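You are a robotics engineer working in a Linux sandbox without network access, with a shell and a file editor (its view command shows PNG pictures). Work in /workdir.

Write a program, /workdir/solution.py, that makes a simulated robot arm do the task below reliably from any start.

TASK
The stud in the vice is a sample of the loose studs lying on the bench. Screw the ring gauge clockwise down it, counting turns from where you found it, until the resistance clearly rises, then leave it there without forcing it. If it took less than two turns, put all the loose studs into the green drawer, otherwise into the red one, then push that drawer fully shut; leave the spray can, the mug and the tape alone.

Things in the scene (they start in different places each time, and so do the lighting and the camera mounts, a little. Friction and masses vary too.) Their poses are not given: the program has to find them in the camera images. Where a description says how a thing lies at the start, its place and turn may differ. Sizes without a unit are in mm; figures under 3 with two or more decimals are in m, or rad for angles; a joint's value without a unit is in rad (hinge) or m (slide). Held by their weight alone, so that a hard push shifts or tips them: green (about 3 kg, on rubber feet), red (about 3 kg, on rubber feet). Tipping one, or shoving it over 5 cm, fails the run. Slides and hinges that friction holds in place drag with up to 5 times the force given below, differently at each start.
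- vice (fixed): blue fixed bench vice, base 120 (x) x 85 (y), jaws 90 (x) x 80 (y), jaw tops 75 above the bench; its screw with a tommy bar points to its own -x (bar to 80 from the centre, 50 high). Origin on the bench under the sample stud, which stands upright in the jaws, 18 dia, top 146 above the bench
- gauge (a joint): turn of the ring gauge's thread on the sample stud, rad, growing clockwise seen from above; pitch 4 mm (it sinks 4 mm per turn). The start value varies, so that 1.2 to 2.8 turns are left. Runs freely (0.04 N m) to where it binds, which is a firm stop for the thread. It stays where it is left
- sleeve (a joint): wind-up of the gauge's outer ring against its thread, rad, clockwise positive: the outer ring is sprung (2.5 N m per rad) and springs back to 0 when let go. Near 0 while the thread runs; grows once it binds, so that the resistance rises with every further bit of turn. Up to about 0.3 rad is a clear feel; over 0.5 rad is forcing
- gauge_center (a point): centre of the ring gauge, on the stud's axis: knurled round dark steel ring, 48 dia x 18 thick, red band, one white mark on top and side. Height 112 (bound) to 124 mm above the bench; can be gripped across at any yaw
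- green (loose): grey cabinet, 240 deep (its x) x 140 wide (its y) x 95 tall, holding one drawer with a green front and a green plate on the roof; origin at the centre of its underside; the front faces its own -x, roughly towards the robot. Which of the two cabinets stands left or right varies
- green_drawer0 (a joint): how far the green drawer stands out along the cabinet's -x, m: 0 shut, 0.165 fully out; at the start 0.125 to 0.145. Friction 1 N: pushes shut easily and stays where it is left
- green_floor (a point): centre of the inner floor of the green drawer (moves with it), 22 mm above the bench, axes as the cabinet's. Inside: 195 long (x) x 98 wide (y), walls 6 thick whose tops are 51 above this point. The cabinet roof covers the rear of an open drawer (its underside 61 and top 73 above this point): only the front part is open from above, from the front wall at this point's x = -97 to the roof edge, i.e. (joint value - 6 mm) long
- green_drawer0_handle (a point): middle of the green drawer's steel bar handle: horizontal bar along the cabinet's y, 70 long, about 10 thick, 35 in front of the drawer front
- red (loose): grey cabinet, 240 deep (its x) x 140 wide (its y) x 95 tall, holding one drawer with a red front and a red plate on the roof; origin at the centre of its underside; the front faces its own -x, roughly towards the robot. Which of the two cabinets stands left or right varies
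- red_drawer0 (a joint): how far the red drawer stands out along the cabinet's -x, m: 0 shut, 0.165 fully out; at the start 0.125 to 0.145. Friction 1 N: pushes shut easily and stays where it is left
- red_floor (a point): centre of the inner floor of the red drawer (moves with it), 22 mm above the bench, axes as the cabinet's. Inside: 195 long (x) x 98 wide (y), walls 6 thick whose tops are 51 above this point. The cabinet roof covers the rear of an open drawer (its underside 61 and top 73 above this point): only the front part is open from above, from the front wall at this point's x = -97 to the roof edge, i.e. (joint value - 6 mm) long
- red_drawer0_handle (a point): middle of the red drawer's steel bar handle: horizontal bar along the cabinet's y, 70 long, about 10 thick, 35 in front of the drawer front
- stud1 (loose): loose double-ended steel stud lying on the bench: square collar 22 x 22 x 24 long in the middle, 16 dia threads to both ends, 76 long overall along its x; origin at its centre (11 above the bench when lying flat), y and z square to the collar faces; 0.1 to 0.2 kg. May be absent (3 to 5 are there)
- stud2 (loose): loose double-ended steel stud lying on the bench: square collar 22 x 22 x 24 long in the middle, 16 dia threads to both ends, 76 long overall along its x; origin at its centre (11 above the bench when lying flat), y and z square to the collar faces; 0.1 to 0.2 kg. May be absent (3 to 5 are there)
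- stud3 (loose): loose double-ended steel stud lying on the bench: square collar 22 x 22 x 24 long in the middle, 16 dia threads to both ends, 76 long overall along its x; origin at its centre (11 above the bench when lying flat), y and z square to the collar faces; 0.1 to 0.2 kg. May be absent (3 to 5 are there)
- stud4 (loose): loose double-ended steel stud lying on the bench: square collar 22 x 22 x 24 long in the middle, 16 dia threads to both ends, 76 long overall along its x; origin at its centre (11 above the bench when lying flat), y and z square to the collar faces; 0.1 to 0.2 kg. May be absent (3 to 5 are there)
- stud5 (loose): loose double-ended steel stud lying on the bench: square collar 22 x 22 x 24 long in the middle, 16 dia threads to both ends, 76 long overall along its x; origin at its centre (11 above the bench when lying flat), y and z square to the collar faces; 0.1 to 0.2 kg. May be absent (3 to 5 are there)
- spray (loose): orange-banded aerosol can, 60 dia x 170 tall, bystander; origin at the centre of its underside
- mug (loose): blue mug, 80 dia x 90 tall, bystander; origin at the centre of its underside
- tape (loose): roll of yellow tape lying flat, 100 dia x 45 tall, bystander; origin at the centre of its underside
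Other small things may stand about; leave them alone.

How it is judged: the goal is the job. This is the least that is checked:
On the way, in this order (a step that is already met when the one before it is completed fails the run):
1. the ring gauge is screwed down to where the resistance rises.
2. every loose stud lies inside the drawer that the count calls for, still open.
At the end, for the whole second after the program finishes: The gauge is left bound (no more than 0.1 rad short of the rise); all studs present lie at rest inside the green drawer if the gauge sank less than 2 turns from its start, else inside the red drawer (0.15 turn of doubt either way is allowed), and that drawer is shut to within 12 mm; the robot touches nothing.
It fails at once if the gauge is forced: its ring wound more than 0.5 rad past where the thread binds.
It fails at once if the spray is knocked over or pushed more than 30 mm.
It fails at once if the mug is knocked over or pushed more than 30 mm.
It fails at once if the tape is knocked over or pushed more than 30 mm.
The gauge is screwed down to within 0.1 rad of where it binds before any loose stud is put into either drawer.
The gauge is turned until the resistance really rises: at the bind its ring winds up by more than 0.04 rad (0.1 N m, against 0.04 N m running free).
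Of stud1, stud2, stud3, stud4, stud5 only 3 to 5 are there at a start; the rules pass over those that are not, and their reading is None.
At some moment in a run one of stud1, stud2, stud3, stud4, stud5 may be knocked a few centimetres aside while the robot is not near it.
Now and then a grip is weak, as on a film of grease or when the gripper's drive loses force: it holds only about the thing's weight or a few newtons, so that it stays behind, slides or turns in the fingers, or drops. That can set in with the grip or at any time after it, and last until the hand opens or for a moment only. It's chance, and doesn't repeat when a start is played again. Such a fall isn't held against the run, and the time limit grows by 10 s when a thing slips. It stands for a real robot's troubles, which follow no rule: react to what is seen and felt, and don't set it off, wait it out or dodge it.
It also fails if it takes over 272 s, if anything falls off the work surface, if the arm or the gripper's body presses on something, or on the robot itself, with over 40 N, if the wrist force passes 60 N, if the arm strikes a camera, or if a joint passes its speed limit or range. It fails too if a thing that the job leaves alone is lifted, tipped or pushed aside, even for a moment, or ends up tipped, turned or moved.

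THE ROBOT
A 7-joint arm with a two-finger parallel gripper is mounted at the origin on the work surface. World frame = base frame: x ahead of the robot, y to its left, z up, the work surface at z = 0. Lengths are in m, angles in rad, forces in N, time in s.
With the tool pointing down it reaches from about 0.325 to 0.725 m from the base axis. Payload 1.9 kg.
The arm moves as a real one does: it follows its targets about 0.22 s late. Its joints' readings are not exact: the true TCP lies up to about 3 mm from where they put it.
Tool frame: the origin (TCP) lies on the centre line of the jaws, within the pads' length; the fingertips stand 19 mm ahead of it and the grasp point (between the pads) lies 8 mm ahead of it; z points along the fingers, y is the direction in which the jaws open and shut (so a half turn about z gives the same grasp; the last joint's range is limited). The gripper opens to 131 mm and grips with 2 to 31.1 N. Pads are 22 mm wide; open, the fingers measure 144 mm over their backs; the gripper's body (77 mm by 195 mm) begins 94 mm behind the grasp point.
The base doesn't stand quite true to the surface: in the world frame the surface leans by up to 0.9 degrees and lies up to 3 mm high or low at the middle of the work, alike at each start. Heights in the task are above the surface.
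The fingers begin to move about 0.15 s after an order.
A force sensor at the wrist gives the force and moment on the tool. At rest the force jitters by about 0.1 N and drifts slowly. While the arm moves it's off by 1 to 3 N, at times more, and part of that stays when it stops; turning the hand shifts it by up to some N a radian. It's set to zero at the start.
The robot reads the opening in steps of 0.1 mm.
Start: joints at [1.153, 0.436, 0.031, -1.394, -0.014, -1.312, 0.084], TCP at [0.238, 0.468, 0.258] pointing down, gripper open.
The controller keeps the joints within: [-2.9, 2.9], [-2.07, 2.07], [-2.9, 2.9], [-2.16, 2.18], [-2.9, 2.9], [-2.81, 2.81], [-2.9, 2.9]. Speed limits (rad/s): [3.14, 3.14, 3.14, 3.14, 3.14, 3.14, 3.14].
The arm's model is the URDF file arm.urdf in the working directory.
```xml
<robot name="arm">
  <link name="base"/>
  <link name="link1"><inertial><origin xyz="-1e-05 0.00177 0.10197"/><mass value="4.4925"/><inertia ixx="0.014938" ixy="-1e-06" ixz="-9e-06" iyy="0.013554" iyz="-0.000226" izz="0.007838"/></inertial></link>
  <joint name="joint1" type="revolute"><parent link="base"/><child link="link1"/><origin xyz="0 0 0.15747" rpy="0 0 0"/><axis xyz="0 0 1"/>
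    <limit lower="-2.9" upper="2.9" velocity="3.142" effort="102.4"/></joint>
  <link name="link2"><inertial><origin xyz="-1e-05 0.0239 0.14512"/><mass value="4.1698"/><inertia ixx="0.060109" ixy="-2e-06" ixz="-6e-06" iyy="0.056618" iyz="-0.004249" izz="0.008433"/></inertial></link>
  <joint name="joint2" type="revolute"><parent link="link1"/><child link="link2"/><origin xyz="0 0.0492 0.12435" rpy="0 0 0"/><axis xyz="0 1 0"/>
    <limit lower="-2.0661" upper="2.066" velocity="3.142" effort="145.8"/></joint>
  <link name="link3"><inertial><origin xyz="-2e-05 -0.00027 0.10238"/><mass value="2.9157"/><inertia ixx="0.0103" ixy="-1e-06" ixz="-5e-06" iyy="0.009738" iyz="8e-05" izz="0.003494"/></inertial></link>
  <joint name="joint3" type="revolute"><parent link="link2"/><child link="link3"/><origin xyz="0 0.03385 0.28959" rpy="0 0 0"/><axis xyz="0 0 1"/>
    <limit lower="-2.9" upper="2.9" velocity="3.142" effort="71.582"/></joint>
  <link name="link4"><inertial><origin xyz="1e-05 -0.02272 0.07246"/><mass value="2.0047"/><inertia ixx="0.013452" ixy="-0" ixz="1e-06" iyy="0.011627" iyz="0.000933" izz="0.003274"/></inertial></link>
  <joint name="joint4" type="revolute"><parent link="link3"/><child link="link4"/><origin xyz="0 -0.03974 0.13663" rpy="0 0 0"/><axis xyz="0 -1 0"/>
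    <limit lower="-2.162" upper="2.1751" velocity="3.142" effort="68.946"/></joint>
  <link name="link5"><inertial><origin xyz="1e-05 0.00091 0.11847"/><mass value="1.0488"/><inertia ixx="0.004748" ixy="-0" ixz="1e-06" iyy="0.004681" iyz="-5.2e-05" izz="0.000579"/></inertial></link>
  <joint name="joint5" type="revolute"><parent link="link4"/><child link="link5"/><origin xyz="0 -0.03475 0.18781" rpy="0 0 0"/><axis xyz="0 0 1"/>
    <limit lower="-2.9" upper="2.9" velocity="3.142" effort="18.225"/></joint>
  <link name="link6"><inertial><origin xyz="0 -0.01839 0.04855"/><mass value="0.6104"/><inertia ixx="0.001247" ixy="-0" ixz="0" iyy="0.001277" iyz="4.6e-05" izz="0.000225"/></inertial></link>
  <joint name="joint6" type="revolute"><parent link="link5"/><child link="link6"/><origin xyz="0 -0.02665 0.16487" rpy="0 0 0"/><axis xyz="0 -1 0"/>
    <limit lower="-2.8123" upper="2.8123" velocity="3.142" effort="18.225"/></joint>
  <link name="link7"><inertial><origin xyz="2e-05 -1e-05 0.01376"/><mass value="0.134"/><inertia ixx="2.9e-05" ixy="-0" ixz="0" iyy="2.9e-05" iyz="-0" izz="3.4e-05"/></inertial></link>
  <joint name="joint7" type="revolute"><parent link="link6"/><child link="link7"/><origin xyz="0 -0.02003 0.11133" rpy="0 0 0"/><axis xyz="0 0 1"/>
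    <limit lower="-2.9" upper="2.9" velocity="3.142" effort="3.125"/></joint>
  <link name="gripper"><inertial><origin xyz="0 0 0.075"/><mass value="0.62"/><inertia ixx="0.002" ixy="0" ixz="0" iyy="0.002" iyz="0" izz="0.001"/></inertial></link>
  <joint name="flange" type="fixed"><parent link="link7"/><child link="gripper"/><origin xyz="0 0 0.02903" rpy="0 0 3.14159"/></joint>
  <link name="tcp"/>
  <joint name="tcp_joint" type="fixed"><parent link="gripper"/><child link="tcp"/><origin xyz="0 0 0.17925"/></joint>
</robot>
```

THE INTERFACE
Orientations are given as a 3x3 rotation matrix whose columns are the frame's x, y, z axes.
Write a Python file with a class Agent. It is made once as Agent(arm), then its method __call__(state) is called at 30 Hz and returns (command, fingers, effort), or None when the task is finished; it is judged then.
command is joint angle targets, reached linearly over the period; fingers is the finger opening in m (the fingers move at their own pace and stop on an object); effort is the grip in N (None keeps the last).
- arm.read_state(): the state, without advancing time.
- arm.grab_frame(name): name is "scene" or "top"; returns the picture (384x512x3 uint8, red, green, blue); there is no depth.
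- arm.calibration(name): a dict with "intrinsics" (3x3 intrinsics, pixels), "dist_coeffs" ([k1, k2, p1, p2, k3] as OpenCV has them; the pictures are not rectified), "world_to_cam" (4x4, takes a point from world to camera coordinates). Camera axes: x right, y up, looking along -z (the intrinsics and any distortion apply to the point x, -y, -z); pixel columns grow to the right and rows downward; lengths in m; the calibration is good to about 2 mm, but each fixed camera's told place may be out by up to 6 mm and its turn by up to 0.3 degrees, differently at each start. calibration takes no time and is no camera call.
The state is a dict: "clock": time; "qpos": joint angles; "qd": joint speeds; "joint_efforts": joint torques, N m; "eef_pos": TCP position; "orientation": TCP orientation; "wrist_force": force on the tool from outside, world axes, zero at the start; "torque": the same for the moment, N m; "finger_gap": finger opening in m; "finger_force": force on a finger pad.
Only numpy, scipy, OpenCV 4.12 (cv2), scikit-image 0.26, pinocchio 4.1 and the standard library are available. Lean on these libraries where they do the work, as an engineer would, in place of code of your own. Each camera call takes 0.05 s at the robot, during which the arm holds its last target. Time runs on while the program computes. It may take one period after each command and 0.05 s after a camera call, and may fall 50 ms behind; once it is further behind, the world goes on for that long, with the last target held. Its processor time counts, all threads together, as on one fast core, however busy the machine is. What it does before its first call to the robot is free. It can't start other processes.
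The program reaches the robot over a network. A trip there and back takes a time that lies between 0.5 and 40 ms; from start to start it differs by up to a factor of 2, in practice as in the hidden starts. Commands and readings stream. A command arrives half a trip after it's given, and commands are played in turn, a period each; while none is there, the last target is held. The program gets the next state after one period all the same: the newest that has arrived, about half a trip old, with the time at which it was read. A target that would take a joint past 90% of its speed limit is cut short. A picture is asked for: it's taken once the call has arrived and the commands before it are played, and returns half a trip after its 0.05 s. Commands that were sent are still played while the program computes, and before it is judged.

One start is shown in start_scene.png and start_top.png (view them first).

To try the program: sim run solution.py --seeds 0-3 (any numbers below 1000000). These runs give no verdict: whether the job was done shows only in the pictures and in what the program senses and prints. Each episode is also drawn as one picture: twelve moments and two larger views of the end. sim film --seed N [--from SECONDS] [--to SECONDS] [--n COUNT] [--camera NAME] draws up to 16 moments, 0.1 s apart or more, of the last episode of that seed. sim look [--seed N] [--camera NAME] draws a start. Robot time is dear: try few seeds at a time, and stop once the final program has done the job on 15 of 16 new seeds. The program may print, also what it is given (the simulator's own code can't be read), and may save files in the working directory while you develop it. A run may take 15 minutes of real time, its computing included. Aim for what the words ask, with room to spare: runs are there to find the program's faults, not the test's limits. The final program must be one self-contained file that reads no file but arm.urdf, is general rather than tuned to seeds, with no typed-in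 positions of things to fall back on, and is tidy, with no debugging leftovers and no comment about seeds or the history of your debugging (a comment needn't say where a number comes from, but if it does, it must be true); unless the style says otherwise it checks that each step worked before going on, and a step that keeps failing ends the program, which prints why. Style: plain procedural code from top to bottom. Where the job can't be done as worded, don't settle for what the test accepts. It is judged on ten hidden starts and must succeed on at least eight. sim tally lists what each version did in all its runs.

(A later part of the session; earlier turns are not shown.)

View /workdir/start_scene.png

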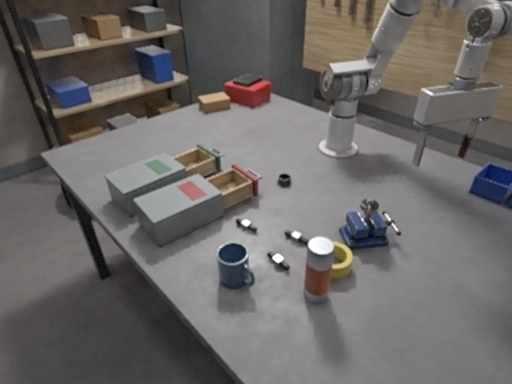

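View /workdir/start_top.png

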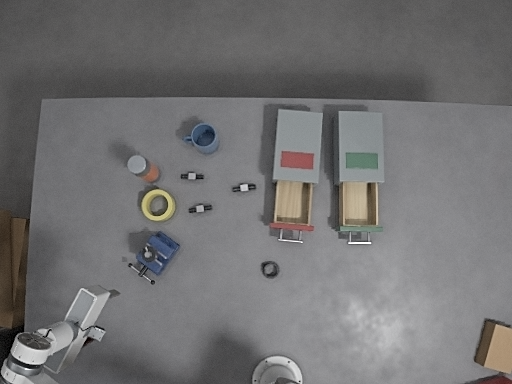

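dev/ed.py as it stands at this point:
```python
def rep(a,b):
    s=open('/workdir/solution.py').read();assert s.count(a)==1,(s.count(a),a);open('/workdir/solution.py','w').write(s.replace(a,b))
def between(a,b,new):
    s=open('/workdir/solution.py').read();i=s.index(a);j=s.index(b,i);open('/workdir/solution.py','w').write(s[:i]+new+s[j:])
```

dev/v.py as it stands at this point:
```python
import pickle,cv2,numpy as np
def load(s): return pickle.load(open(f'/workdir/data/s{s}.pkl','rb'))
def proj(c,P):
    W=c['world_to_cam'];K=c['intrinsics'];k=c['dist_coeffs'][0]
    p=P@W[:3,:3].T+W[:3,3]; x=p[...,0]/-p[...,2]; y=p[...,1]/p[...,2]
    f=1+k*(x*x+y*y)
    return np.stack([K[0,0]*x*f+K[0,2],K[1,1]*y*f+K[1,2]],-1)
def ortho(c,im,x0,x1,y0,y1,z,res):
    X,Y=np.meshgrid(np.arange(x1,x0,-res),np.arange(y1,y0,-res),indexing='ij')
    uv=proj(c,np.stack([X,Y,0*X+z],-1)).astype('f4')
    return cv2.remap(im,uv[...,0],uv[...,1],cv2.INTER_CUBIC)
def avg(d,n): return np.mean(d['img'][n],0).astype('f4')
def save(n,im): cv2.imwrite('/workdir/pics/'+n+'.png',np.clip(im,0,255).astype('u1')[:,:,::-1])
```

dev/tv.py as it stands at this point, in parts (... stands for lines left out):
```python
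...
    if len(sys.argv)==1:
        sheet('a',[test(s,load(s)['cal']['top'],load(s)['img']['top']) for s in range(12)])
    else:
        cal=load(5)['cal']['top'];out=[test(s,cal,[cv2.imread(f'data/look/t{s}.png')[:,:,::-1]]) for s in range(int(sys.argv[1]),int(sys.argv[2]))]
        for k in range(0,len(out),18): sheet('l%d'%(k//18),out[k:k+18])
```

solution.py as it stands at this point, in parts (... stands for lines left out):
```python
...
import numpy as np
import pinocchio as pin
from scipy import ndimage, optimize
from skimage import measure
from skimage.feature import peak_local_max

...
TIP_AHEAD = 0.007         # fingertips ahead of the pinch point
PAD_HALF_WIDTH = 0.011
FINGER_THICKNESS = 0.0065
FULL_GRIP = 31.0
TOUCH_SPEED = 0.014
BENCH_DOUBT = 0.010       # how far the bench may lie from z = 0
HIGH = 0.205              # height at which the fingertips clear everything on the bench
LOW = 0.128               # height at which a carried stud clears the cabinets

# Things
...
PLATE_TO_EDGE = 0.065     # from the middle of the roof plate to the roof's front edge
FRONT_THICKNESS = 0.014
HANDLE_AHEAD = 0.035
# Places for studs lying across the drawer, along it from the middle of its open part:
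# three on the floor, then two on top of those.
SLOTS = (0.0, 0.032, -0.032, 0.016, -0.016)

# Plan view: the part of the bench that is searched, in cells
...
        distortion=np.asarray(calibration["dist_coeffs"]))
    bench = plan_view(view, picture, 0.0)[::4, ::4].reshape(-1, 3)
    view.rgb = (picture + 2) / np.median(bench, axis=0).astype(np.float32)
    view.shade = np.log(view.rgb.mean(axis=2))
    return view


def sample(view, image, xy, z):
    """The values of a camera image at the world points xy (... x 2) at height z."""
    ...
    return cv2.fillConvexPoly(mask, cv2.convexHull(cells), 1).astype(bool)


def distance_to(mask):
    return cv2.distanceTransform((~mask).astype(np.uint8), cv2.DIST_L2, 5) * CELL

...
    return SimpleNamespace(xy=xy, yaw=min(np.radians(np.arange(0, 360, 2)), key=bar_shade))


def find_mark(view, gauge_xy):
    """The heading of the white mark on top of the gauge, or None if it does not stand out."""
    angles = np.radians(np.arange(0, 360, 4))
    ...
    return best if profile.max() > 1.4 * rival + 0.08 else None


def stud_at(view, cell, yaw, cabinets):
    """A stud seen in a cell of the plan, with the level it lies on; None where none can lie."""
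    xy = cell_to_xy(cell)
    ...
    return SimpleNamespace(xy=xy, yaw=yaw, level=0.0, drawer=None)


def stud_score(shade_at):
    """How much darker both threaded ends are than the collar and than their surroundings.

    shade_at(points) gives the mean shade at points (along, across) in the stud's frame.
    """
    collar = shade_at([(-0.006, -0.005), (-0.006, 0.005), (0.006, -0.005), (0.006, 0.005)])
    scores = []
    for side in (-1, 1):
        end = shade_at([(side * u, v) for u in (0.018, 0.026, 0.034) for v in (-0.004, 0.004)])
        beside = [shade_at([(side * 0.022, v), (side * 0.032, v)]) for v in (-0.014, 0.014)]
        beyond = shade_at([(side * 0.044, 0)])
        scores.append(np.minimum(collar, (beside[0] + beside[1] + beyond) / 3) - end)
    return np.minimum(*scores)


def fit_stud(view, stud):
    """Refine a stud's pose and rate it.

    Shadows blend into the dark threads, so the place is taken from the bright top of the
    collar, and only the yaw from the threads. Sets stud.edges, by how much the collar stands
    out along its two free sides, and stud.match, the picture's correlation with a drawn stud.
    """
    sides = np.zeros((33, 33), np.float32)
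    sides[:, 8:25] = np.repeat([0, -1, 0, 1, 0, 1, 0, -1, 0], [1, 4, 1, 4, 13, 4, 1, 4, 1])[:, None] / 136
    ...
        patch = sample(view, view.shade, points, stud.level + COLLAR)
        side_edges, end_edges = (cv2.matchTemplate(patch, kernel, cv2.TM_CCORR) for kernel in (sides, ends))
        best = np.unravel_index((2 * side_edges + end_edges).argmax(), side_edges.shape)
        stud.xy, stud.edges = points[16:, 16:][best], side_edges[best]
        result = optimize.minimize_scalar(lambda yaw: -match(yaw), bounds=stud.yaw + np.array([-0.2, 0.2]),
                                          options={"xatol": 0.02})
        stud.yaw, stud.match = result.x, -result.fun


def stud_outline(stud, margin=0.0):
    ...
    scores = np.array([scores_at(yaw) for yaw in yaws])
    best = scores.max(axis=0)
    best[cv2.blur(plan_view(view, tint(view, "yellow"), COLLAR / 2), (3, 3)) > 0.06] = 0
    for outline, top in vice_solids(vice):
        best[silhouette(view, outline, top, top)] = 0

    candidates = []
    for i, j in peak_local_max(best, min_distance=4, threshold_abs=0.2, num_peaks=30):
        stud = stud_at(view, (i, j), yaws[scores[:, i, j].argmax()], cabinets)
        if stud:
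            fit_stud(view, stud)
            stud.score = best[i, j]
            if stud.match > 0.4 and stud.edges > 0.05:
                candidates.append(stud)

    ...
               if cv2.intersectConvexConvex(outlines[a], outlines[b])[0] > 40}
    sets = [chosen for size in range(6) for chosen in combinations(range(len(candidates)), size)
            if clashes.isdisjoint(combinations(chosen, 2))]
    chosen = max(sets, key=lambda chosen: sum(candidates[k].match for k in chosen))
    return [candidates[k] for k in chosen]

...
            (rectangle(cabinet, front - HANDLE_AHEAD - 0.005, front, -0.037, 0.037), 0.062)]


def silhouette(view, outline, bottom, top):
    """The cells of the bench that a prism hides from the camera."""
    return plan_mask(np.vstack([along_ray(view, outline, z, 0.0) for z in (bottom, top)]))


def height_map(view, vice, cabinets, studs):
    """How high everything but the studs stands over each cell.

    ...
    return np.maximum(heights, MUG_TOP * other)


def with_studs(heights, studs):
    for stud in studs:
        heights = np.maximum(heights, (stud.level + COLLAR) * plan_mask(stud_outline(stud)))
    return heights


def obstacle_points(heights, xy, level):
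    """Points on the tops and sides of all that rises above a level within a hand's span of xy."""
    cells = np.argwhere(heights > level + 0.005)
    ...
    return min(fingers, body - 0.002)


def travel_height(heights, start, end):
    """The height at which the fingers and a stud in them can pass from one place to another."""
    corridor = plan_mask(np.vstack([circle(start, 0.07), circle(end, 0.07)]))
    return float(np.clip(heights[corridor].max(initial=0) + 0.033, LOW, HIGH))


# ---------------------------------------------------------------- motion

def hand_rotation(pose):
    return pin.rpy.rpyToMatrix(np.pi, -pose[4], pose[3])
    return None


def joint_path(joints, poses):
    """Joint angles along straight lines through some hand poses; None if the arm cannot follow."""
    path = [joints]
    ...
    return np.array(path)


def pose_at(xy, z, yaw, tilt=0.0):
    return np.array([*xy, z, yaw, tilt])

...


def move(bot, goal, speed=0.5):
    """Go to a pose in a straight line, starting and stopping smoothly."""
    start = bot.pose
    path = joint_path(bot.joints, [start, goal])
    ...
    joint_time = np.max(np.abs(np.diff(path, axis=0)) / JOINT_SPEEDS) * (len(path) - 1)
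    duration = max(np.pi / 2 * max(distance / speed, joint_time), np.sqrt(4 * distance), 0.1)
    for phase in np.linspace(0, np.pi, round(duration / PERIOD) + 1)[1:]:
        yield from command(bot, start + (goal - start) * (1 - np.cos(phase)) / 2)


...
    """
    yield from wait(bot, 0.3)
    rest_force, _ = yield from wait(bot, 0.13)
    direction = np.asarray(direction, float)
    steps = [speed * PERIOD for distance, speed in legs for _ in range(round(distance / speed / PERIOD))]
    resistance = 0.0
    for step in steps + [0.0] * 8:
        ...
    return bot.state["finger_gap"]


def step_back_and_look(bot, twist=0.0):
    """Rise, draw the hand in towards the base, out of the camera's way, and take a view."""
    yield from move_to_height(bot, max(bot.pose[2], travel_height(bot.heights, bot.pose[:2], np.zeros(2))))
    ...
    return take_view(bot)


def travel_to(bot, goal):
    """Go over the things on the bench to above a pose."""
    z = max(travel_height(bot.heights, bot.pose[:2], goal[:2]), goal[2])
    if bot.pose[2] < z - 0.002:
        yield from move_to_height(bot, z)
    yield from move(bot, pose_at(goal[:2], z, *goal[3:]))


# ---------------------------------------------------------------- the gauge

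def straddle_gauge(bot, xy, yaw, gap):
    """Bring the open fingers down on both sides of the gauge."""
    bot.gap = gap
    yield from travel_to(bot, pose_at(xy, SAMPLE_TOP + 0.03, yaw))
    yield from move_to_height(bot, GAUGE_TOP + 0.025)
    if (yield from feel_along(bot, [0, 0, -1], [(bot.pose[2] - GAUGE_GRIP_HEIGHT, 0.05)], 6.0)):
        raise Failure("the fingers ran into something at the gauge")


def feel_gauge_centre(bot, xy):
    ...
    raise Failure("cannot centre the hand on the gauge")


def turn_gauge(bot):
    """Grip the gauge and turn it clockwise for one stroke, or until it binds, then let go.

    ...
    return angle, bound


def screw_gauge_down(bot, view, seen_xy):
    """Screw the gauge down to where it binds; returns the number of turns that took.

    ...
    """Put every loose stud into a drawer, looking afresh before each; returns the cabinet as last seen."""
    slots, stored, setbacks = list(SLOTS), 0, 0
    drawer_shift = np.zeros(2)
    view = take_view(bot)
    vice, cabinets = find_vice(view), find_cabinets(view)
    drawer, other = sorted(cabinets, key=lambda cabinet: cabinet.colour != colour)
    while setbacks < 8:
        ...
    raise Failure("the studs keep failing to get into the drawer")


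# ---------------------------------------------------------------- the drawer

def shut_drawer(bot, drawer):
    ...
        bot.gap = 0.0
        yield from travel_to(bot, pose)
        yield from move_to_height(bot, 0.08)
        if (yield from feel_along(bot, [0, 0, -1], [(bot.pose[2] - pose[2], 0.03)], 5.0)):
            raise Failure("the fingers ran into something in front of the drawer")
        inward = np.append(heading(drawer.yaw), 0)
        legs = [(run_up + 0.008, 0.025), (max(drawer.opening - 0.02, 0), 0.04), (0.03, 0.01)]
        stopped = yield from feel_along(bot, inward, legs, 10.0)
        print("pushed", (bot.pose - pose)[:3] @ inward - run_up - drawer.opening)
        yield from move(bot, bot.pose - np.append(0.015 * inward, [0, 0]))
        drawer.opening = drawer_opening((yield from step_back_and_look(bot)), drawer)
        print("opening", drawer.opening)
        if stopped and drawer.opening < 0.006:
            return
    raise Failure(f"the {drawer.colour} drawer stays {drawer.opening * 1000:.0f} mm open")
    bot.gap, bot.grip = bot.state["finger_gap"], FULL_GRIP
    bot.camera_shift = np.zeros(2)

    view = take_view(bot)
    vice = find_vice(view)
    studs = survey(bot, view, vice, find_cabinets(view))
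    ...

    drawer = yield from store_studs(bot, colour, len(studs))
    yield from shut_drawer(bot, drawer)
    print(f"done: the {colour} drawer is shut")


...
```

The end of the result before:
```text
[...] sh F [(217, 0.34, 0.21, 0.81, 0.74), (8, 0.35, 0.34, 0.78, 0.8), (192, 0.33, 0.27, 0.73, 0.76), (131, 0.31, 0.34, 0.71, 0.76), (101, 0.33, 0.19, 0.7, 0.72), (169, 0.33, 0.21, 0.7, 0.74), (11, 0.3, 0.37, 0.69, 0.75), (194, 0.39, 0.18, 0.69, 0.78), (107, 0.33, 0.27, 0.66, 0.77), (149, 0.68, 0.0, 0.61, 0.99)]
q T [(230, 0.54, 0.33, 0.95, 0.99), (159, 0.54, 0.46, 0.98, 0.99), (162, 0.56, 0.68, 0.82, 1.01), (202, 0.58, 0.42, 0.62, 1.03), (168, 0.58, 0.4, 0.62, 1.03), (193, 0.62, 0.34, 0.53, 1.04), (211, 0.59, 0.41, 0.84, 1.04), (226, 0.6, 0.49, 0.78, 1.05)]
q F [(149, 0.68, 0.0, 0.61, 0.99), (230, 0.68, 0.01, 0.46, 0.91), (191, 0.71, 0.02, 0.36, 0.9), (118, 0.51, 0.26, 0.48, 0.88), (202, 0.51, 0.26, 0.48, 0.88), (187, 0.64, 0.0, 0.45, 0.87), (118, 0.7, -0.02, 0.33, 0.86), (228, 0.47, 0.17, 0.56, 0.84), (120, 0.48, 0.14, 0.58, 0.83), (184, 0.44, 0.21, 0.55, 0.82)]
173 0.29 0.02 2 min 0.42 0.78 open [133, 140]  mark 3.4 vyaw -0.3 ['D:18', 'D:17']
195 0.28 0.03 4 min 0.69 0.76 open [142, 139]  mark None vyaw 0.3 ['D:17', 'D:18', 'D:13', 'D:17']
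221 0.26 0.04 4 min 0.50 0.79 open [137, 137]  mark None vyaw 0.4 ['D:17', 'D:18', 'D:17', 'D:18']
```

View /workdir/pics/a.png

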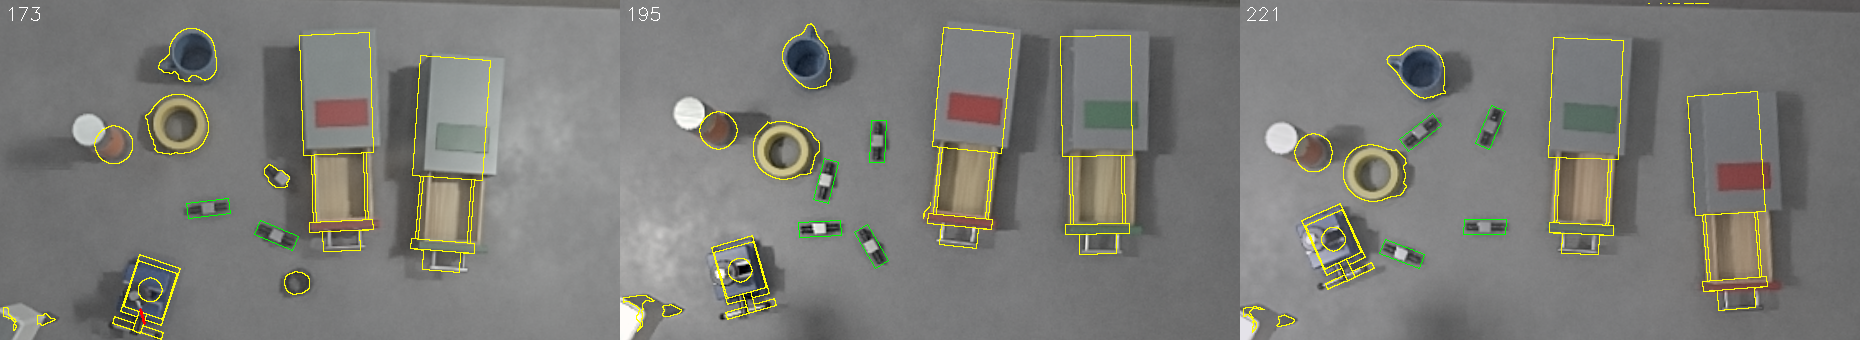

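```bash
cd /workdir/dev; python3 - <<'E'
from ed import *
between("def find_mark","def stud_at","")
between("def stud_score","def fit_stud",'''def stud_score(shade_at):
    """How much darker the threaded ends are than the collar and than their surroundings.

    shade_at(points) gives the mean shade at points (along, across) in the stud's frame.
    """
    collar = shade_at([(-0.006, -0.005), (-0.006, 0.005), (0.006, -0.005), (0.006, 0.005)])
    ends = [shade_at([(side * u, v) for u in (0.018, 0.026, 0.034) for v in (-0.004, 0.004)])
            for side in (-1, 1)]
    around = shade_at([(u, v) for u in (-0.026, 0.026) for v in (-0.015, 0.015)] + [(-0.045, 0), (0.045, 0)])
    return np.minimum(collar - np.maximum(*ends), around - (ends[0] + ends[1]) / 2)


''')
rep('''    """Refine a stud's pose and rate it.

    Shadows blend into the dark threads, so the place is taken from the bright top of the
    collar, and only the yaw from the threads. Sets stud.edges, by how much the collar stands
    out along its two free sides, and stud.match, the picture's correlation with a drawn stud.
''','''    """Refine a stud's pose, and rate how much it looks like one in stud.likeness.

    Shadows blend into the dark threads, so the place is taken from the bright top of the
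    collar, and only the yaw from the threads. The likeness is the picture's correlation with
    a drawn stud, plus credit for the collar standing out from the bench and from both threads.
''')
rep("stud.xy, stud.edges = points[16:, 16:][best], side_edges[best]","stud.xy = points[16:, 16:][best]")
rep('''        stud.yaw, stud.match = result.x, -result.fun
''','''        stud.yaw = result.x
    points = to_world(stud, *np.meshgrid([-0.017, 0, 0.017], np.linspace(-0.005, 0.005, 5)))
    left, collar, right = sample(view, view.shade, points, stud.level + 0.019).mean(axis=0)
    stud.likeness = (-result.fun + min(1.5 * side_edges[best], 0.25)
                     + min(0.5 * (collar - max(left, right)), 0.25))
''')
rep('''            stud.score = best[i, j]
            if stud.match > 0.4 and stud.edges > 0.05:''','''            if stud.likeness > MAYBE_STUD:''')
rep("candidates[k].match","candidates[k].likeness - 0.8")
rep("threshold_abs=0.2, num_peaks=30","threshold_abs=0.15, num_peaks=30")
rep('''    for outline, top in vice_solids(vice):
        best[silhouette(view, outline, top, top)] = 0
''','''    for outline, top in vice_solids(vice):
        best[silhouette(view, outline, top, top)] = 0
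    best[view.behind_hand] = 0
''')
rep('''    view.shade = np.log(view.rgb.mean(axis=2))
''','''    view.shade = np.log(view.rgb.mean(axis=2))
    hand = SimpleNamespace(xy=bot.pose[:2], yaw=bot.pose[3])
    view.behind_hand = silhouette(view, rectangle(hand, -0.03, 0.03, -0.1, 0.1), bot.pose[2], bot.pose[2] + 0.18)
''')
between("def silhouette","def height_map","")
rep('''def distance_to(mask):''','''def silhouette(view, outline, bottom, top):
    """The cells of the bench that an upright prism hides from the camera."""
    return plan_mask(np.vstack([along_ray(view, outline, z, 0.0) for z in (bottom, top)]))


def distance_to(mask):''')
rep("# Places for studs","MAYBE_STUD, SURELY_STUD = 0.95, 1.05   # likenesses, see fit_stud\n# Places for studs")
rep("LOW = 0.128 ","LOW = 0.135 ")
rep("HIGH = 0.205 ","HIGH = 0.210 ")

between("def height_map","def with_studs",'''def stud_solids(studs):
    return [(stud_outline(stud), stud.level + COLLAR) for stud in studs]


def with_solids(heights, solids):
    for outline, top in solids:
        heights = np.maximum(heights, np.float32(top) * plan_mask(outline))
    return heights


def map_bystanders(view, vice, cabinets, studs):
    """A height map of the things to be left alone.

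    The spray can is known by its band. Whatever else stands out from the bench, and is not
    the vice, a cabinet, a stud or one of their shadows, counts as being as tall as the mug.
    """
    known = vice_solids(vice) + cabinet_solids(cabinets[0]) + cabinet_solids(cabinets[1]) + stud_solids(studs)
    from_known = distance_to(np.any([silhouette(view, outline, 0.0, top) for outline, top in known], axis=0))
    rgb = cv2.GaussianBlur(plan_view(view, view.rgb, 0.0), (0, 0), 1.2)
    coloured = np.ptp(rgb, axis=2) > 0.075 * (rgb.mean(axis=2) + 0.3)
    shade = cv2.GaussianBlur(plan_view(view, view.shade, 0.0), (0, 0), 0.8)
    window = np.ones((15, 15), np.uint8)
    contrasting = ((cv2.morphologyEx(shade, cv2.MORPH_BLACKHAT, window) > 0.28)
                   | (cv2.morphologyEx(shade, cv2.MORPH_TOPHAT, window) > 0.22))
    things = (coloured & (from_known > 0.007) | contrasting & (from_known > 0.018)) & ~view.behind_hand
    things = morphology.remove_small_objects(things, max_size=20)
    things = ndimage.binary_fill_holes(ndimage.binary_closing(things, iterations=3))
    heights = np.float32(MUG_TOP) * things

    bands = [blob for blob in blobs(view, "orange", 0.075, 0.04)
             if all(abs(to_local(cabinet, blob.xy)[1]) > 0.09 for cabinet in cabinets)]
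    if bands:
        band = max(bands, key=lambda blob: blob.strength)
        outward = band.xy - view.eye[:2]
        axis = band.xy + 0.02 * outward / np.linalg.norm(outward)
        heights = with_solids(heights, [(circle(axis, 0.038), SPRAY_TOP)])
    return heights


def map_scene(view):
    """Everything on the bench, from a view in which both drawers are open and empty."""
    vice, cabinets = find_vice(view), find_cabinets(view)
    studs = find_studs(view, vice, cabinets)
    heights = with_solids(map_bystanders(view, vice, cabinets, studs),
                          vice_solids(vice) + cabinet_solids(cabinets[0]) + cabinet_solids(cabinets[1]))
    return SimpleNamespace(vice=vice, cabinets=cabinets, studs=studs, heights=heights)


''')
between("def with_studs","def obstacle_points","")
rep("from skimage import measure","from skimage import measure, morphology")
between("def travel_height","# ---------------------------------------------------------------- motion",'''def travel_height(heights, start, end):
    """The height at which the fingers and a stud in them can pass from one pose to another."""
    way = [circle(pose_between(start, end, share)[:2], 0.07) for share in np.linspace(0, 1, 6)]
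    tallest = max(heights[plan_mask(np.vstack(leg))].max(initial=0) for leg in zip(way, way[1:]))
    return float(np.clip(tallest + 0.04, LOW, HIGH))


''')
between("def joint_path","def pose_at",'''def pose_between(start, end, share):
    """A pose part of the way from one to another, swinging round the base as the arm does."""
    radii = np.hypot([start[0], end[0]], [start[1], end[1]])
    bearings = np.arctan2([start[1], end[1]], [start[0], end[0]])
    weights = np.array([1 - share, share])
    return pose_at(weights @ radii * heading(weights @ bearings), *(weights @ [start[2:], end[2:]]))


def joint_path(joints, poses):
    """Joint angles along the way through some hand poses; None if the arm cannot follow it."""
    path = [joints]
    for start, end in zip(poses, poses[1:]):
        for share in np.linspace(0, 1, 25)[1:]:
            joints = solve_joints(joints, pose_between(start, end, share))
            if joints is None or np.abs(joints - path[-1]).max() > 0.35:
                return None
            path.append(joints)
    return np.array(path)


def can_reach(bot, pose):
    """Whether the arm can go from where it is to above a pose, and down past it a little."""
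    z = travel_height(bot.scene.heights, bot.pose, pose)
    above, below = pose_at(pose[:2], z, *pose[3:]), pose - [0, 0, BENCH_DOUBT + 0.004, 0, 0]
    return joint_path(bot.joints, [bot.pose, above, below]) is not None


''')
rep("Go to a pose in a straight line, starting","Go to a pose, starting")
rep("start + (goal - start) * (1 - np.cos(phase)) / 2)","pose_between(start, goal, (1 - np.cos(phase)) / 2))")
between("def step_back_and_look","# ---------------------------------------------------------------- the gauge",'''def travel_to(bot, goal):
    """Go over the things on the bench to above a pose."""
    z = travel_height(bot.scene.heights, bot.pose, goal)
    if bot.pose[2] < z - 0.002:
        yield from move_to_height(bot, z)
    yield from move(bot, pose_at(goal[:2], max(z, goal[2]), *goal[3:]))


def step_back_and_look(bot, bearing=None):
    """Draw the hand up and in towards the base, out of the camera's way, and take a view."""
    if bearing is None:
        bearing = np.arctan2(bot.pose[1], bot.pose[0])
    yield from travel_to(bot, pose_at(0.29 * heading(bearing), 0.24, bearing))
    yield from wait(bot, 0.3)
    return take_view(bot)


''')
between("def straddle_gauge","def turn_gauge",'''def centre_on_gauge(bot, xy, yaw):
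    """Straddle the gauge, and find its axis by pinching it lightly from two directions in turn.

    Off centre, one finger meets the ring first and stops there or draws the hand over: the
    opening and the arm's give say how far off the hand was, the wrist force to which side.
    """
    bot.gap = 0.09
    yield from travel_to(bot, pose_at(xy, GAUGE_GRIP_HEIGHT, yaw))
    yield from move_to_height(bot, GAUGE_TOP + 0.025)
    if (yield from feel_along(bot, DOWN, [(bot.pose[2] - GAUGE_GRIP_HEIGHT, 0.04)], 6.0)):
        raise Failure("the fingers ran into something at the gauge")
    for attempt in range(8):
        yield from move(bot, pose_at(xy, GAUGE_GRIP_HEIGHT, yaw - np.pi / 2 * (attempt % 2)))
        yield from wait(bot, 0.3)
        rest_force, _ = yield from wait(bot, 0.13)
        yield from set_fingers(bot, 0.0, LIGHT_GRIP)
        force, _ = yield from wait(bot, 0.2)
        excess = bot.state["finger_gap"] - GAUGE_DIAMETER
        if excess < -0.01:
            raise Failure("the gauge is not between the fingers")
        jaw = heading(bot.pose[3] + np.pi / 2)
        side = np.sign((force - rest_force)[:2] @ jaw)
        error = (measured_pinch(bot)[:2] - xy) @ jaw + side * max(excess, 0) / 2
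        xy = xy + error * jaw
        yield from set_fingers(bot, 0.08, LIGHT_GRIP)
        if attempt > 0 and abs(error) < 0.0015:
            return xy
    raise Failure("cannot centre the hand on the gauge")


def feel_gauge_top(bot, xy, yaw):
    """The height of the hand when its fingertips rest on the ring, on both sides of the sample stud."""
    for _ in range(3):
        yield from move_to_height(bot, GAUGE_TOP + 0.024)
        bot.gap = 0.03
        yield from move(bot, pose_at(xy, bot.pose[2], yaw))
        yield from set_fingers(bot, 0.03)
        rest_force, _ = yield from wait(bot, 0.2)
        touched = yield from feel_along(bot, DOWN, [(0.036, TOUCH_SPEED)], 3.0)
        yield from move_to_height(bot, bot.pose[2] - 0.0015)
        yield from wait(bot, 0.5)
        force, _ = yield from wait(bot, 0.13)
        height = measured_pinch(bot)[2]
        yield from move_to_height(bot, height + 0.006)
        yield from wait(bot, 0.2)
        if touched and force[2] - rest_force[2] > 2.0:
            return height
    raise Failure("cannot feel the top of the gauge")


''')
rep("FULL_GRIP = 31.0","LIGHT_GRIP, FULL_GRIP = 6.0, 31.0")
rep("TOUCH_SPEED = 0.014\n","TOUCH_SPEED = 0.014\nDOWN = np.array([0.0, 0.0, -1.0])\n")
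rep("    direction = np.asarray(direction, float)\n","")
between("def screw_gauge_down","# ---------------------------------------------------------------- the drawer",'''def screw_gauge_down(bot, xy, first_yaw):
    """Screw the gauge down to where it binds; returns the number of turns that took.

    The fingers can slip on the ring, so the hand's count is checked against how far it sank.
    """
    top_before = yield from feel_gauge_top(bot, xy, first_yaw)
    yield from set_fingers(bot, 0.08)
    counted = 0.0
    for _ in range(8):
        yield from move(bot, pose_at(xy, GAUGE_GRIP_HEIGHT, first_yaw))
        yield from wait(bot, 0.3)
        angle, bound = yield from turn_gauge(bot)
        counted += angle / (2 * np.pi)
        if bound:
            break
    else:
        raise Failure("the gauge does not bind")
    sunk = (top_before - (yield from feel_gauge_top(bot, xy, first_yaw))) / THREAD_PITCH
    print(f"the hand made {counted:.2f} turns and the gauge sank by {sunk:.2f} turns")
    return sunk if sunk < counted - 0.08 else counted


# ---------------------------------------------------------------- the studs

def pinch_height(tilt):
    """The height of the pinch point over a surface that the fingertips touch."""
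    return TIP_AHEAD * np.cos(tilt) + PAD_HALF_WIDTH * abs(np.sin(tilt))


def heights_around(bot, stud, studs):
    """The height map with all the studs in it but one."""
    return with_solids(bot.scene.heights, stud_solids(other for other in studs if other is not stud))


def plan_grasp(bot, stud, studs):
    """The best way to take a stud, by its collar or by its ends; None if there is no room for the hand.

    Upright across the collar is preferred, as only that grasp goes directly into the drawer.
    """
    points = obstacle_points(heights_around(bot, stud, studs), stud.xy, stud.level)
    grasps = []
    for lean, width in product(np.radians([0, 15, 30]), (COLLAR, STUD_LENGTH)):
        direct = lean == 0 and width == COLLAR
        yaws = equivalent_yaws(stud.xy, stud.yaw + np.pi / 2 * (width == STUD_LENGTH))
        for yaw, tilt, play in product(yaws, {lean, -lean}, (0.010, 0.007, 0.005, 0.003)):
            pose = pose_at(stud.xy, stud.level + pinch_height(tilt), yaw, tilt)
            clearance = hand_clearance(points, pose, width + 2 * play)
            if clearance > 0.002:
                merit = (min(clearance, play) + 0.1 * min(clearance, 0.02) + 0.006 * direct
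                         - 0.004 * lean - 0.0003 * (yaw != yaws[0]))
                grasps.append(SimpleNamespace(stud=stud, pose=pose, width=width, gap=width + 2 * play,
                                              direct=direct, clearance=clearance, merit=merit))
    grasps.sort(key=lambda grasp: -grasp.merit)
    return next((grasp for grasp in grasps if can_reach(bot, grasp.pose)), None)


def holding(bot, grasp):
    return abs(bot.state["finger_gap"] - grasp.width) < 0.008


def pick_up(bot, grasp):
    """Feel down to the surface beside a stud, grip it and lift it; returns whether it is held."""
    bot.gap = grasp.gap
    yield from travel_to(bot, grasp.pose)
    careful_from = MUG_TOP if grasp.clearance < 0.007 else COLLAR
    yield from move_to_height(bot, min(grasp.pose[2] + careful_from + BENCH_DOUBT, max(bot.pose[2], LOW)))
    legs = [(bot.pose[2] - grasp.pose[2] - BENCH_DOUBT, 0.024), (2 * BENCH_DOUBT + 0.003, TOUCH_SPEED)]
    yield from feel_along(bot, DOWN, legs, 3.0)
    if bot.pose[2] > grasp.pose[2] + BENCH_DOUBT + 0.002:
        print("the fingers came down on something")
        return False
    yield from move_to_height(bot, bot.pose[2] + 0.0015)
    yield from wait(bot, 0.1)
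    gap = yield from set_fingers(bot, 0.0)
    if abs(gap - grasp.width) > 0.003:
        print(f"the fingers closed to {gap * 1000:.0f} mm, which is not a good grip")
        yield from set_fingers(bot, grasp.gap)
        return False
    yield from move_to_height(bot, max(LOW, grasp.stud.level + 0.05))
    if not holding(bot, grasp):
        print("the stud slipped out as it was lifted")
    return holding(bot, grasp)


def let_go(bot, grasp):
    yield from wait(bot, 0.15)
    yield from set_fingers(bot, grasp.width + 0.006)


def set_aside(bot, grasp, studs):
    """Lay the held stud on a free part of the bench, where it can be taken by its collar."""
    heights = heights_around(bot, grasp.stud, studs)
    room = np.minimum(distance_to(heights > 0), distance_to(heights > 0.1) - 0.06)
    cells = cell_to_xy(np.moveaxis(np.indices(heights.shape), 0, -1))
    merit = np.minimum(room, 0.075) - 0.03 * np.linalg.norm(cells - bot.pose[:2], axis=2)
    merit[(np.abs(np.linalg.norm(cells, axis=2) - 0.54) > 0.11) | (cells[..., 0] < 0.35)] = -np.inf
    xy = cells[np.unravel_index(merit.argmax(), merit.shape)]
    tilt = bot.pose[4]
    poses = [pose_at(xy, pinch_height(tilt), np.arctan2(xy[1], xy[0]) + twist, tilt)
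             for twist in (0.0, 0.8, -0.8, 1.6, -1.6)]
    points = obstacle_points(heights, xy, 0.0)
    poses.sort(key=lambda pose: -min(hand_clearance(points, pose, grasp.gap), 0.015))
    pose = next((pose for pose in poses if can_reach(bot, pose)), None)
    if pose is None:
        raise Failure("there is no place to lay a stud down")
    yield from travel_to(bot, pose)
    if holding(bot, grasp):
        yield from move_to_height(bot, pose[2] + 0.045)
        yield from feel_along(bot, DOWN, [(0.03, 0.024), (0.018 + BENCH_DOUBT, TOUCH_SPEED)], 3.0)
        yield from let_go(bot, grasp)


def carry_round(bot, grasp, goal, other):
    """Carry the held stud to above a pose, round the other drawer and not over it; False if it is lost."""
    start = bot.pose
    (_, v_start), (_, v_goal) = to_local(other, start[:2]), to_local(other, goal[:2])
    stops = []
    if v_start * v_goal < 0 and abs(v_start) > 0.07:
        front = -other.opening - FRONT_THICKNESS - HANDLE_AHEAD - 0.025
        for share, v in ((0.5, v_start), (0.9, v_goal)):
            xy = to_world(other, front, np.copysign(0.09, v))
            xy *= max(1, 0.40 / np.linalg.norm(xy))
            stops.append(pose_at(xy, LOW, start[3] + share * (goal[3] - start[3])))
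    for stop in stops + [goal]:
        yield from travel_to(bot, stop)
        if not holding(bot, grasp):
            return False
    return True


def slot_position(drawer, slot):
    return to_world(drawer, slot - (drawer.opening - 0.006) / 2, 0.0)


def put_in_drawer(bot, grasp, drawer, other, slots, aim_shift):
    """Lay the held stud across the drawer in the first slot that has room; returns that slot or None."""
    for slot in slots:
        xy = slot_position(drawer, slot) + aim_shift
        yaw = min(equivalent_yaws(xy, drawer.yaw + np.pi / 2), key=lambda yaw: abs(yaw - bot.pose[3]))
        if not (yield from carry_round(bot, grasp, pose_at(xy, LOW, yaw), other)):
            break
        on_floor = DRAWER_FLOOR + TIP_AHEAD + 0.0015
        slow_from = on_floor + BENCH_DOUBT + COLLAR * (slot in UPPER_SLOTS)
        yield from move_to_height(bot, ROOF + TIP_AHEAD + BENCH_DOUBT)
        legs = [(bot.pose[2] - slow_from, 0.035), (slow_from - on_floor + BENCH_DOUBT + 0.003, TOUCH_SPEED)]
        yield from feel_along(bot, DOWN, legs, 3.5)
        if not holding(bot, grasp):
            break
        if bot.pose[2] < on_floor + COLLAR + BENCH_DOUBT:
            yield from let_go(bot, grasp)
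            return slot
        print("the stud met something on its way into the drawer")
        yield from move_to_height(bot, LOW)
    else:
        return None
    print("the stud slipped out on the way")
    return None


def look_for_studs(bot, colour, expected, ignored):
    """Step back and return all the studs in sight, and those of them not yet in the drawer.

    If some are expected outside it but none shows, the arm swings aside for a second look.
    """
    bearing = None
    for _ in range(2):
        view = yield from step_back_and_look(bot, bearing)
        studs = [stud for stud in find_studs(view, bot.scene.vice, bot.scene.cabinets)
                 if stud.likeness > SURELY_STUD
                 or all(np.linalg.norm(stud.xy - xy) > 0.01 for xy in ignored)]
        loose = [stud for stud in studs if stud.drawer != colour]
        if loose or expected <= 0:
            break
        bearing = np.copysign(1.1, -bot.pose[1])
    for cabinet in bot.scene.cabinets:
        cabinet.opening = drawer_opening(view, cabinet)
    return studs, loose


def store_studs(bot, drawer, other):
    """Put every loose stud into a drawer, looking afresh before each one."""
    count = sum(stud.likeness > SURELY_STUD for stud in bot.scene.studs)
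    slots, stored, setbacks = list(FLOOR_SLOTS + UPPER_SLOTS), 0, 0
    aim_shift = np.zeros(2)
    ignored = []            # places of doubtful studs where the fingers found nothing
    lost_at_drawer = 0      # studs that slipped out over the drawer, and so may lie in it
    while setbacks < 8:
        studs, loose = yield from look_for_studs(bot, drawer.colour, count - stored, ignored)
        inside = [stud for stud in studs if stud.drawer == drawer.colour]
        if stored == len(inside) == 1 and not aim_shift.any():
            # The first stud shows where the hand really goes at this end of the bench.
            miss = slot_position(drawer, slots[-1]) - inside[0].xy
            if np.linalg.norm(miss) < 0.012:
                aim_shift = miss
        if len(inside) > stored:
            # One fell in by itself: fill the places on the floor that are farthest from it first.
            slots.sort(key=lambda slot: slot in UPPER_SLOTS or any(
                np.linalg.norm(slot_position(drawer, slot) - stud.xy) < COLLAR for stud in inside))

        grasps = [grasp for grasp in (plan_grasp(bot, stud, studs) for stud in loose) if grasp]
        if not grasps:
            if any(stud.likeness > SURELY_STUD for stud in loose):
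                raise Failure("there is no room for the hand at a stud")
            if max(stored + lost_at_drawer, len(inside)) < count:
                raise Failure("a stud is neither in the drawer nor in sight")
            return
        grasp = max(grasps, key=lambda grasp: (grasp.stud.likeness > SURELY_STUD, grasp.merit))

        slot = None
        if not (yield from pick_up(bot, grasp)):
            ignored.append(grasp.stud.xy)
        elif grasp.direct:
            slot = yield from put_in_drawer(bot, grasp, drawer, other, slots, aim_shift)
            if slot is None and holding(bot, grasp):
                yield from set_aside(bot, grasp, studs)
            elif slot is None and abs(to_local(drawer, bot.pose[:2])[1]) < 0.03:
                lost_at_drawer += 1
        else:
            yield from set_aside(bot, grasp, studs)
        if slot is None:
            setbacks += 1
        else:
            stored += 1
            slots.append(slots.pop(slots.index(slot)))
    raise Failure("the studs keep failing to get into the drawer")


''')
rep('''# Places for studs lying across the drawer, along it from the middle of its open part:
# three on the floor, then two on top of those.
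SLOTS = (0.0, 0.032, -0.032, 0.016, -0.016)''','''# Places for studs lying across the drawer, measured along it from the middle of its open part.
FLOOR_SLOTS = (0.0, 0.032, -0.032)
UPPER_SLOTS = (0.016, -0.016)''')
rep("feel_along(bot, [0, 0, -1], [(bot.pose[2] - pose[2]","feel_along(bot, DOWN, [(bot.pose[2] - pose[2]")
rep("(0.03, 0.01)]","(0.045, 0.012)]")
rep('''        print("pushed", (bot.pose - pose)[:3] @ inward - run_up - drawer.opening)
''','')
rep('''        print("opening", drawer.opening)
''','')
between("    view = take_view(bot)\n    vice = find_vice",'''    print(f"done''','''    first_view = take_view(bot)
    bot.scene = map_scene(first_view)
    print(f"{len(bot.scene.studs)} loose studs in sight")

    # Where the gauge is felt to be, against where it is seen, corrects the camera's place.
    seen_xy = bot.scene.vice.xy
    first_yaw = np.arctan2(seen_xy[1], seen_xy[0]) + STROKE / 2
    gauge_xy = yield from centre_on_gauge(bot, seen_xy, first_yaw)
    bot.camera_shift = gauge_xy - seen_xy
    first_view.eye[:2] += bot.camera_shift
    bot.scene = map_scene(first_view)

    turns = yield from screw_gauge_down(bot, gauge_xy, first_yaw)
    green, red = bot.scene.cabinets
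    drawer, other = (green, red) if turns < 2 else (red, green)
    print(f"the gauge took {turns:.2f} turns: the studs go into the {drawer.colour} drawer")

    yield from store_studs(bot, drawer, other)
    yield from shut_drawer(bot, drawer)
''')
rep('done: the {colour} drawer','done: the {drawer.colour} drawer')
E
cat > tv.py <<'E'
import sys,os,time,glob;os.chdir('/workdir');sys.path[:0]=['.','dev']
from v import *;import solution as S;from types import SimpleNamespace as N
q0=np.array([1.153,.436,.031,-1.394,-.014,-1.312,.084]);p0=np.array([.238,.468,.246,1.1,0])
def mkbot(cal,ims):
    it=iter(list(ims)*8)
    return N(arm=N(grab_frame=lambda n:next(it),calibration=lambda n:cal),camera_shift=np.zeros(2),pose=p0,joints=q0)
def draw(b,view,studs,gr=()):
    H=b.scene.heights
    im=S.plan_view(view,view.rgb,.011)*120;im[(H>0)&(S.ndimage.minimum_filter(H,3)<H)]=(255,255,0);im=np.clip(im,0,255).astype('u1')
    px=lambda p:np.round((np.array(p)-S.cell_to_xy([0,0]))[...,::-1]/S.CELL).astype('i4')
    for s in studs: cv2.polylines(im,[px(S.stud_outline(s,.004))],True,(0,255,0) if s.likeness>S.SURELY_STUD else (255,0,0))
    for g in gr:
        if g and not g.direct: cv2.circle(im,tuple(px(g.pose[:2]).tolist()),6,(255,0,255),2)
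    return im[::-1,::-1].copy()
ALL=[]
def test(name,cal,ims):
    b=mkbot(cal,ims);t=time.time();view=S.take_view(b)
    try:
        b.scene=S.map_scene(view);studs=b.scene.studs;t1=time.time()
        b.pose=S.pose_at(.29*S.heading(-.7),.24,-.7);b.joints=S.joint_path(q0,[p0,b.pose])[-1]
        gr=[S.plan_grasp(b,s,studs) for s in studs]
    except S.Failure as e:
        print(name,'FAIL',e);return np.clip(S.plan_view(view,view.rgb,.011)*120,0,255).astype('u1')[::-1,::-1].copy()
    print(name,'%.2f %.2f'%(t1-t,time.time()-t1),len(studs),'min %.2f'%min(s.likeness for s in studs),'open',[round(c.opening*1e3) for c in b.scene.cabinets],'rmax %.3f'%max(np.linalg.norm(s.xy) for s in studs),[None if g is None else ('D' if g.direct else ('C' if g.width<.05 else 'E')+'%d'%np.degrees(g.pose[4]))+':%d'%(g.clearance*1e3) for g in gr])
    im=draw(b,view,studs,gr);cv2.putText(im,str(name),(5,20),0,.6,(255,255,255));return im
def sheet(n,out,k=3):
    out=out+[out[0]*0]*(-len(out)%k);save(n,np.vstack([np.hstack(out[i:i+k]) for i in range(0,len(out),k)]))
if __name__=='__main__':
    cal=load(5)['cal']['top']
    out=[test(s,load(s)['cal']['top'],load(s)['img']['top']) for s in range(12)]+[test(s,cal,[cv2.imread(f'data/look/t{s}.png')[:,:,::-1]]) for s in range(100,232)]
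    out=[cv2.resize(o[40:320,110:390],None,fx=.85,fy=.85,interpolation=cv2.INTER_AREA) for o in out]
    for k in range(0,len(out),48): sheet('l%d'%(k//48),out[k:k+48],8)
E
python3 tv.py > out.txt 2>&1; head -12 out.txt; grep -E "FAIL|None|min 0|min 1.0[0-5]|[EC]-?[0-9]+:|Error|Warn" out.txt; awk '{print $11}' out.txt | sort | tail -3
```

```text
0 0.33 0.04 4 min 1.16 open [141, 130] rmax 0.671 ['D:8', 'D:31', 'D:12', 'D:44']
1 0.27 0.05 5 min 1.17 open [130, 134] rmax 0.684 ['D:11', 'D:12', 'D:49', 'D:12', 'D:17']
2 0.29 0.04 4 min 1.12 open [136, 141] rmax 0.662 ['D:83', 'D:12', 'D:12', 'D:14']
3 0.31 0.06 5 min 1.22 open [141, 148] rmax 0.706 ['D:8', 'D:8', 'E0:21', 'D:8', 'D:25']
4 0.36 0.06 5 min 1.23 open [144, 133] rmax 0.694 ['D:17', 'D:12', 'D:11', 'D:12', 'D:46']
5 0.29 0.05 4 min 1.20 open [143, 145] rmax 0.685 ['D:67', 'D:31', 'D:11', 'D:15']
6 0.25 0.04 4 min 1.28 open [140, 139] rmax 0.666 ['D:26', 'D:35', 'D:24', 'D:64']
7 0.26 0.04 5 min 1.17 open [137, 139] rmax 0.653 ['D:10', 'D:27', 'D:15', 'E0:19', 'D:13']
8 0.24 0.03 3 min 1.30 open [141, 133] rmax 0.704 ['D:12', 'D:8', 'D:8']
9 0.27 0.04 4 min 1.22 open [145, 143] rmax 0.652 ['D:13', 'D:31', 'D:13', 'D:52']
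10 0.25 0.03 3 min 1.31 open [142, 146] rmax 0.707 ['D:34', 'D:26', 'D:16']
11 0.27 0.03 3 min 1.25 open [128, 140] rmax 0.682 ['D:15', 'D:40', 'D:13']
3 0.31 0.06 5 min 1.22 open [141, 148] rmax 0.706 ['D:8', 'D:8', 'E0:21', 'D:8', 'D:25']
7 0.26 0.04 5 min 1.17 open [137, 139] rmax 0.653 ['D:10', 'D:27', 'D:15', 'E0:19', 'D:13']
110 0.27 0.04 4 min 0.98 open [138, 139] rmax 0.635 ['E0:33', 'E0:17', 'E-29:9', 'D:1095']
143 0.30 0.04 4 min 1.29 open [142, 142] rmax 0.621 ['D:22', 'E0:52', 'D:49', 'D:12']
159 0.22 0.04 4 min 1.03 open [134, 136] rmax 0.635 ['D:38', 'D:27', 'D:16', 'D:1095']
165 0.31 0.06 5 min 1.26 open [140, 142] rmax 0.692 ['D:12', 'D:43', 'D:12', 'E0:16', 'D:25']
170 0.27 0.04 3 min 1.26 open [134, 125] rmax 0.672 ['E0:35', 'D:13', 'D:12']
173 0.27 0.04 4 min 0.95 open [133, 140] rmax 0.588 ['D:20', 'D:25', 'D:8', 'D:1095']
182 0.25 0.04 4 min 0.98 open [147, 136] rmax 0.634 ['D:51', 'D:29', 'E0:28', 'D:1095']
194 0.27 0.03 3 min 1.34 open [134, 145] rmax 0.628 ['D:12', 'E0:37', 'D:68']
199 0.26 0.04 4 min 0.96 open [146, 134] rmax 0.660 ['D:40', 'D:10', 'D:8', 'D:1095']
202 0.28 0.06 5 min 1.07 open [136, 136] rmax 0.681 ['D:12', 'D:22', 'D:12', 'E0:27', 'D:8']
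220 0.27 0.04 4 min 0.99 open [140, 143] rmax 0.641 ['D:39', 'D:9', 'D:16', None]
229 0.25 0.04 4 min 1.18 open [146, 130] rmax 0.672 ['D:55', 'D:62', 'E0:14', 'D:8']
230 0.31 0.05 5 min 1.04 open [136, 139] rmax 0.571 ['D:24', 'D:12', 'D:24', 'D:15', 'D:8']
0.715
0.720
0.739
```

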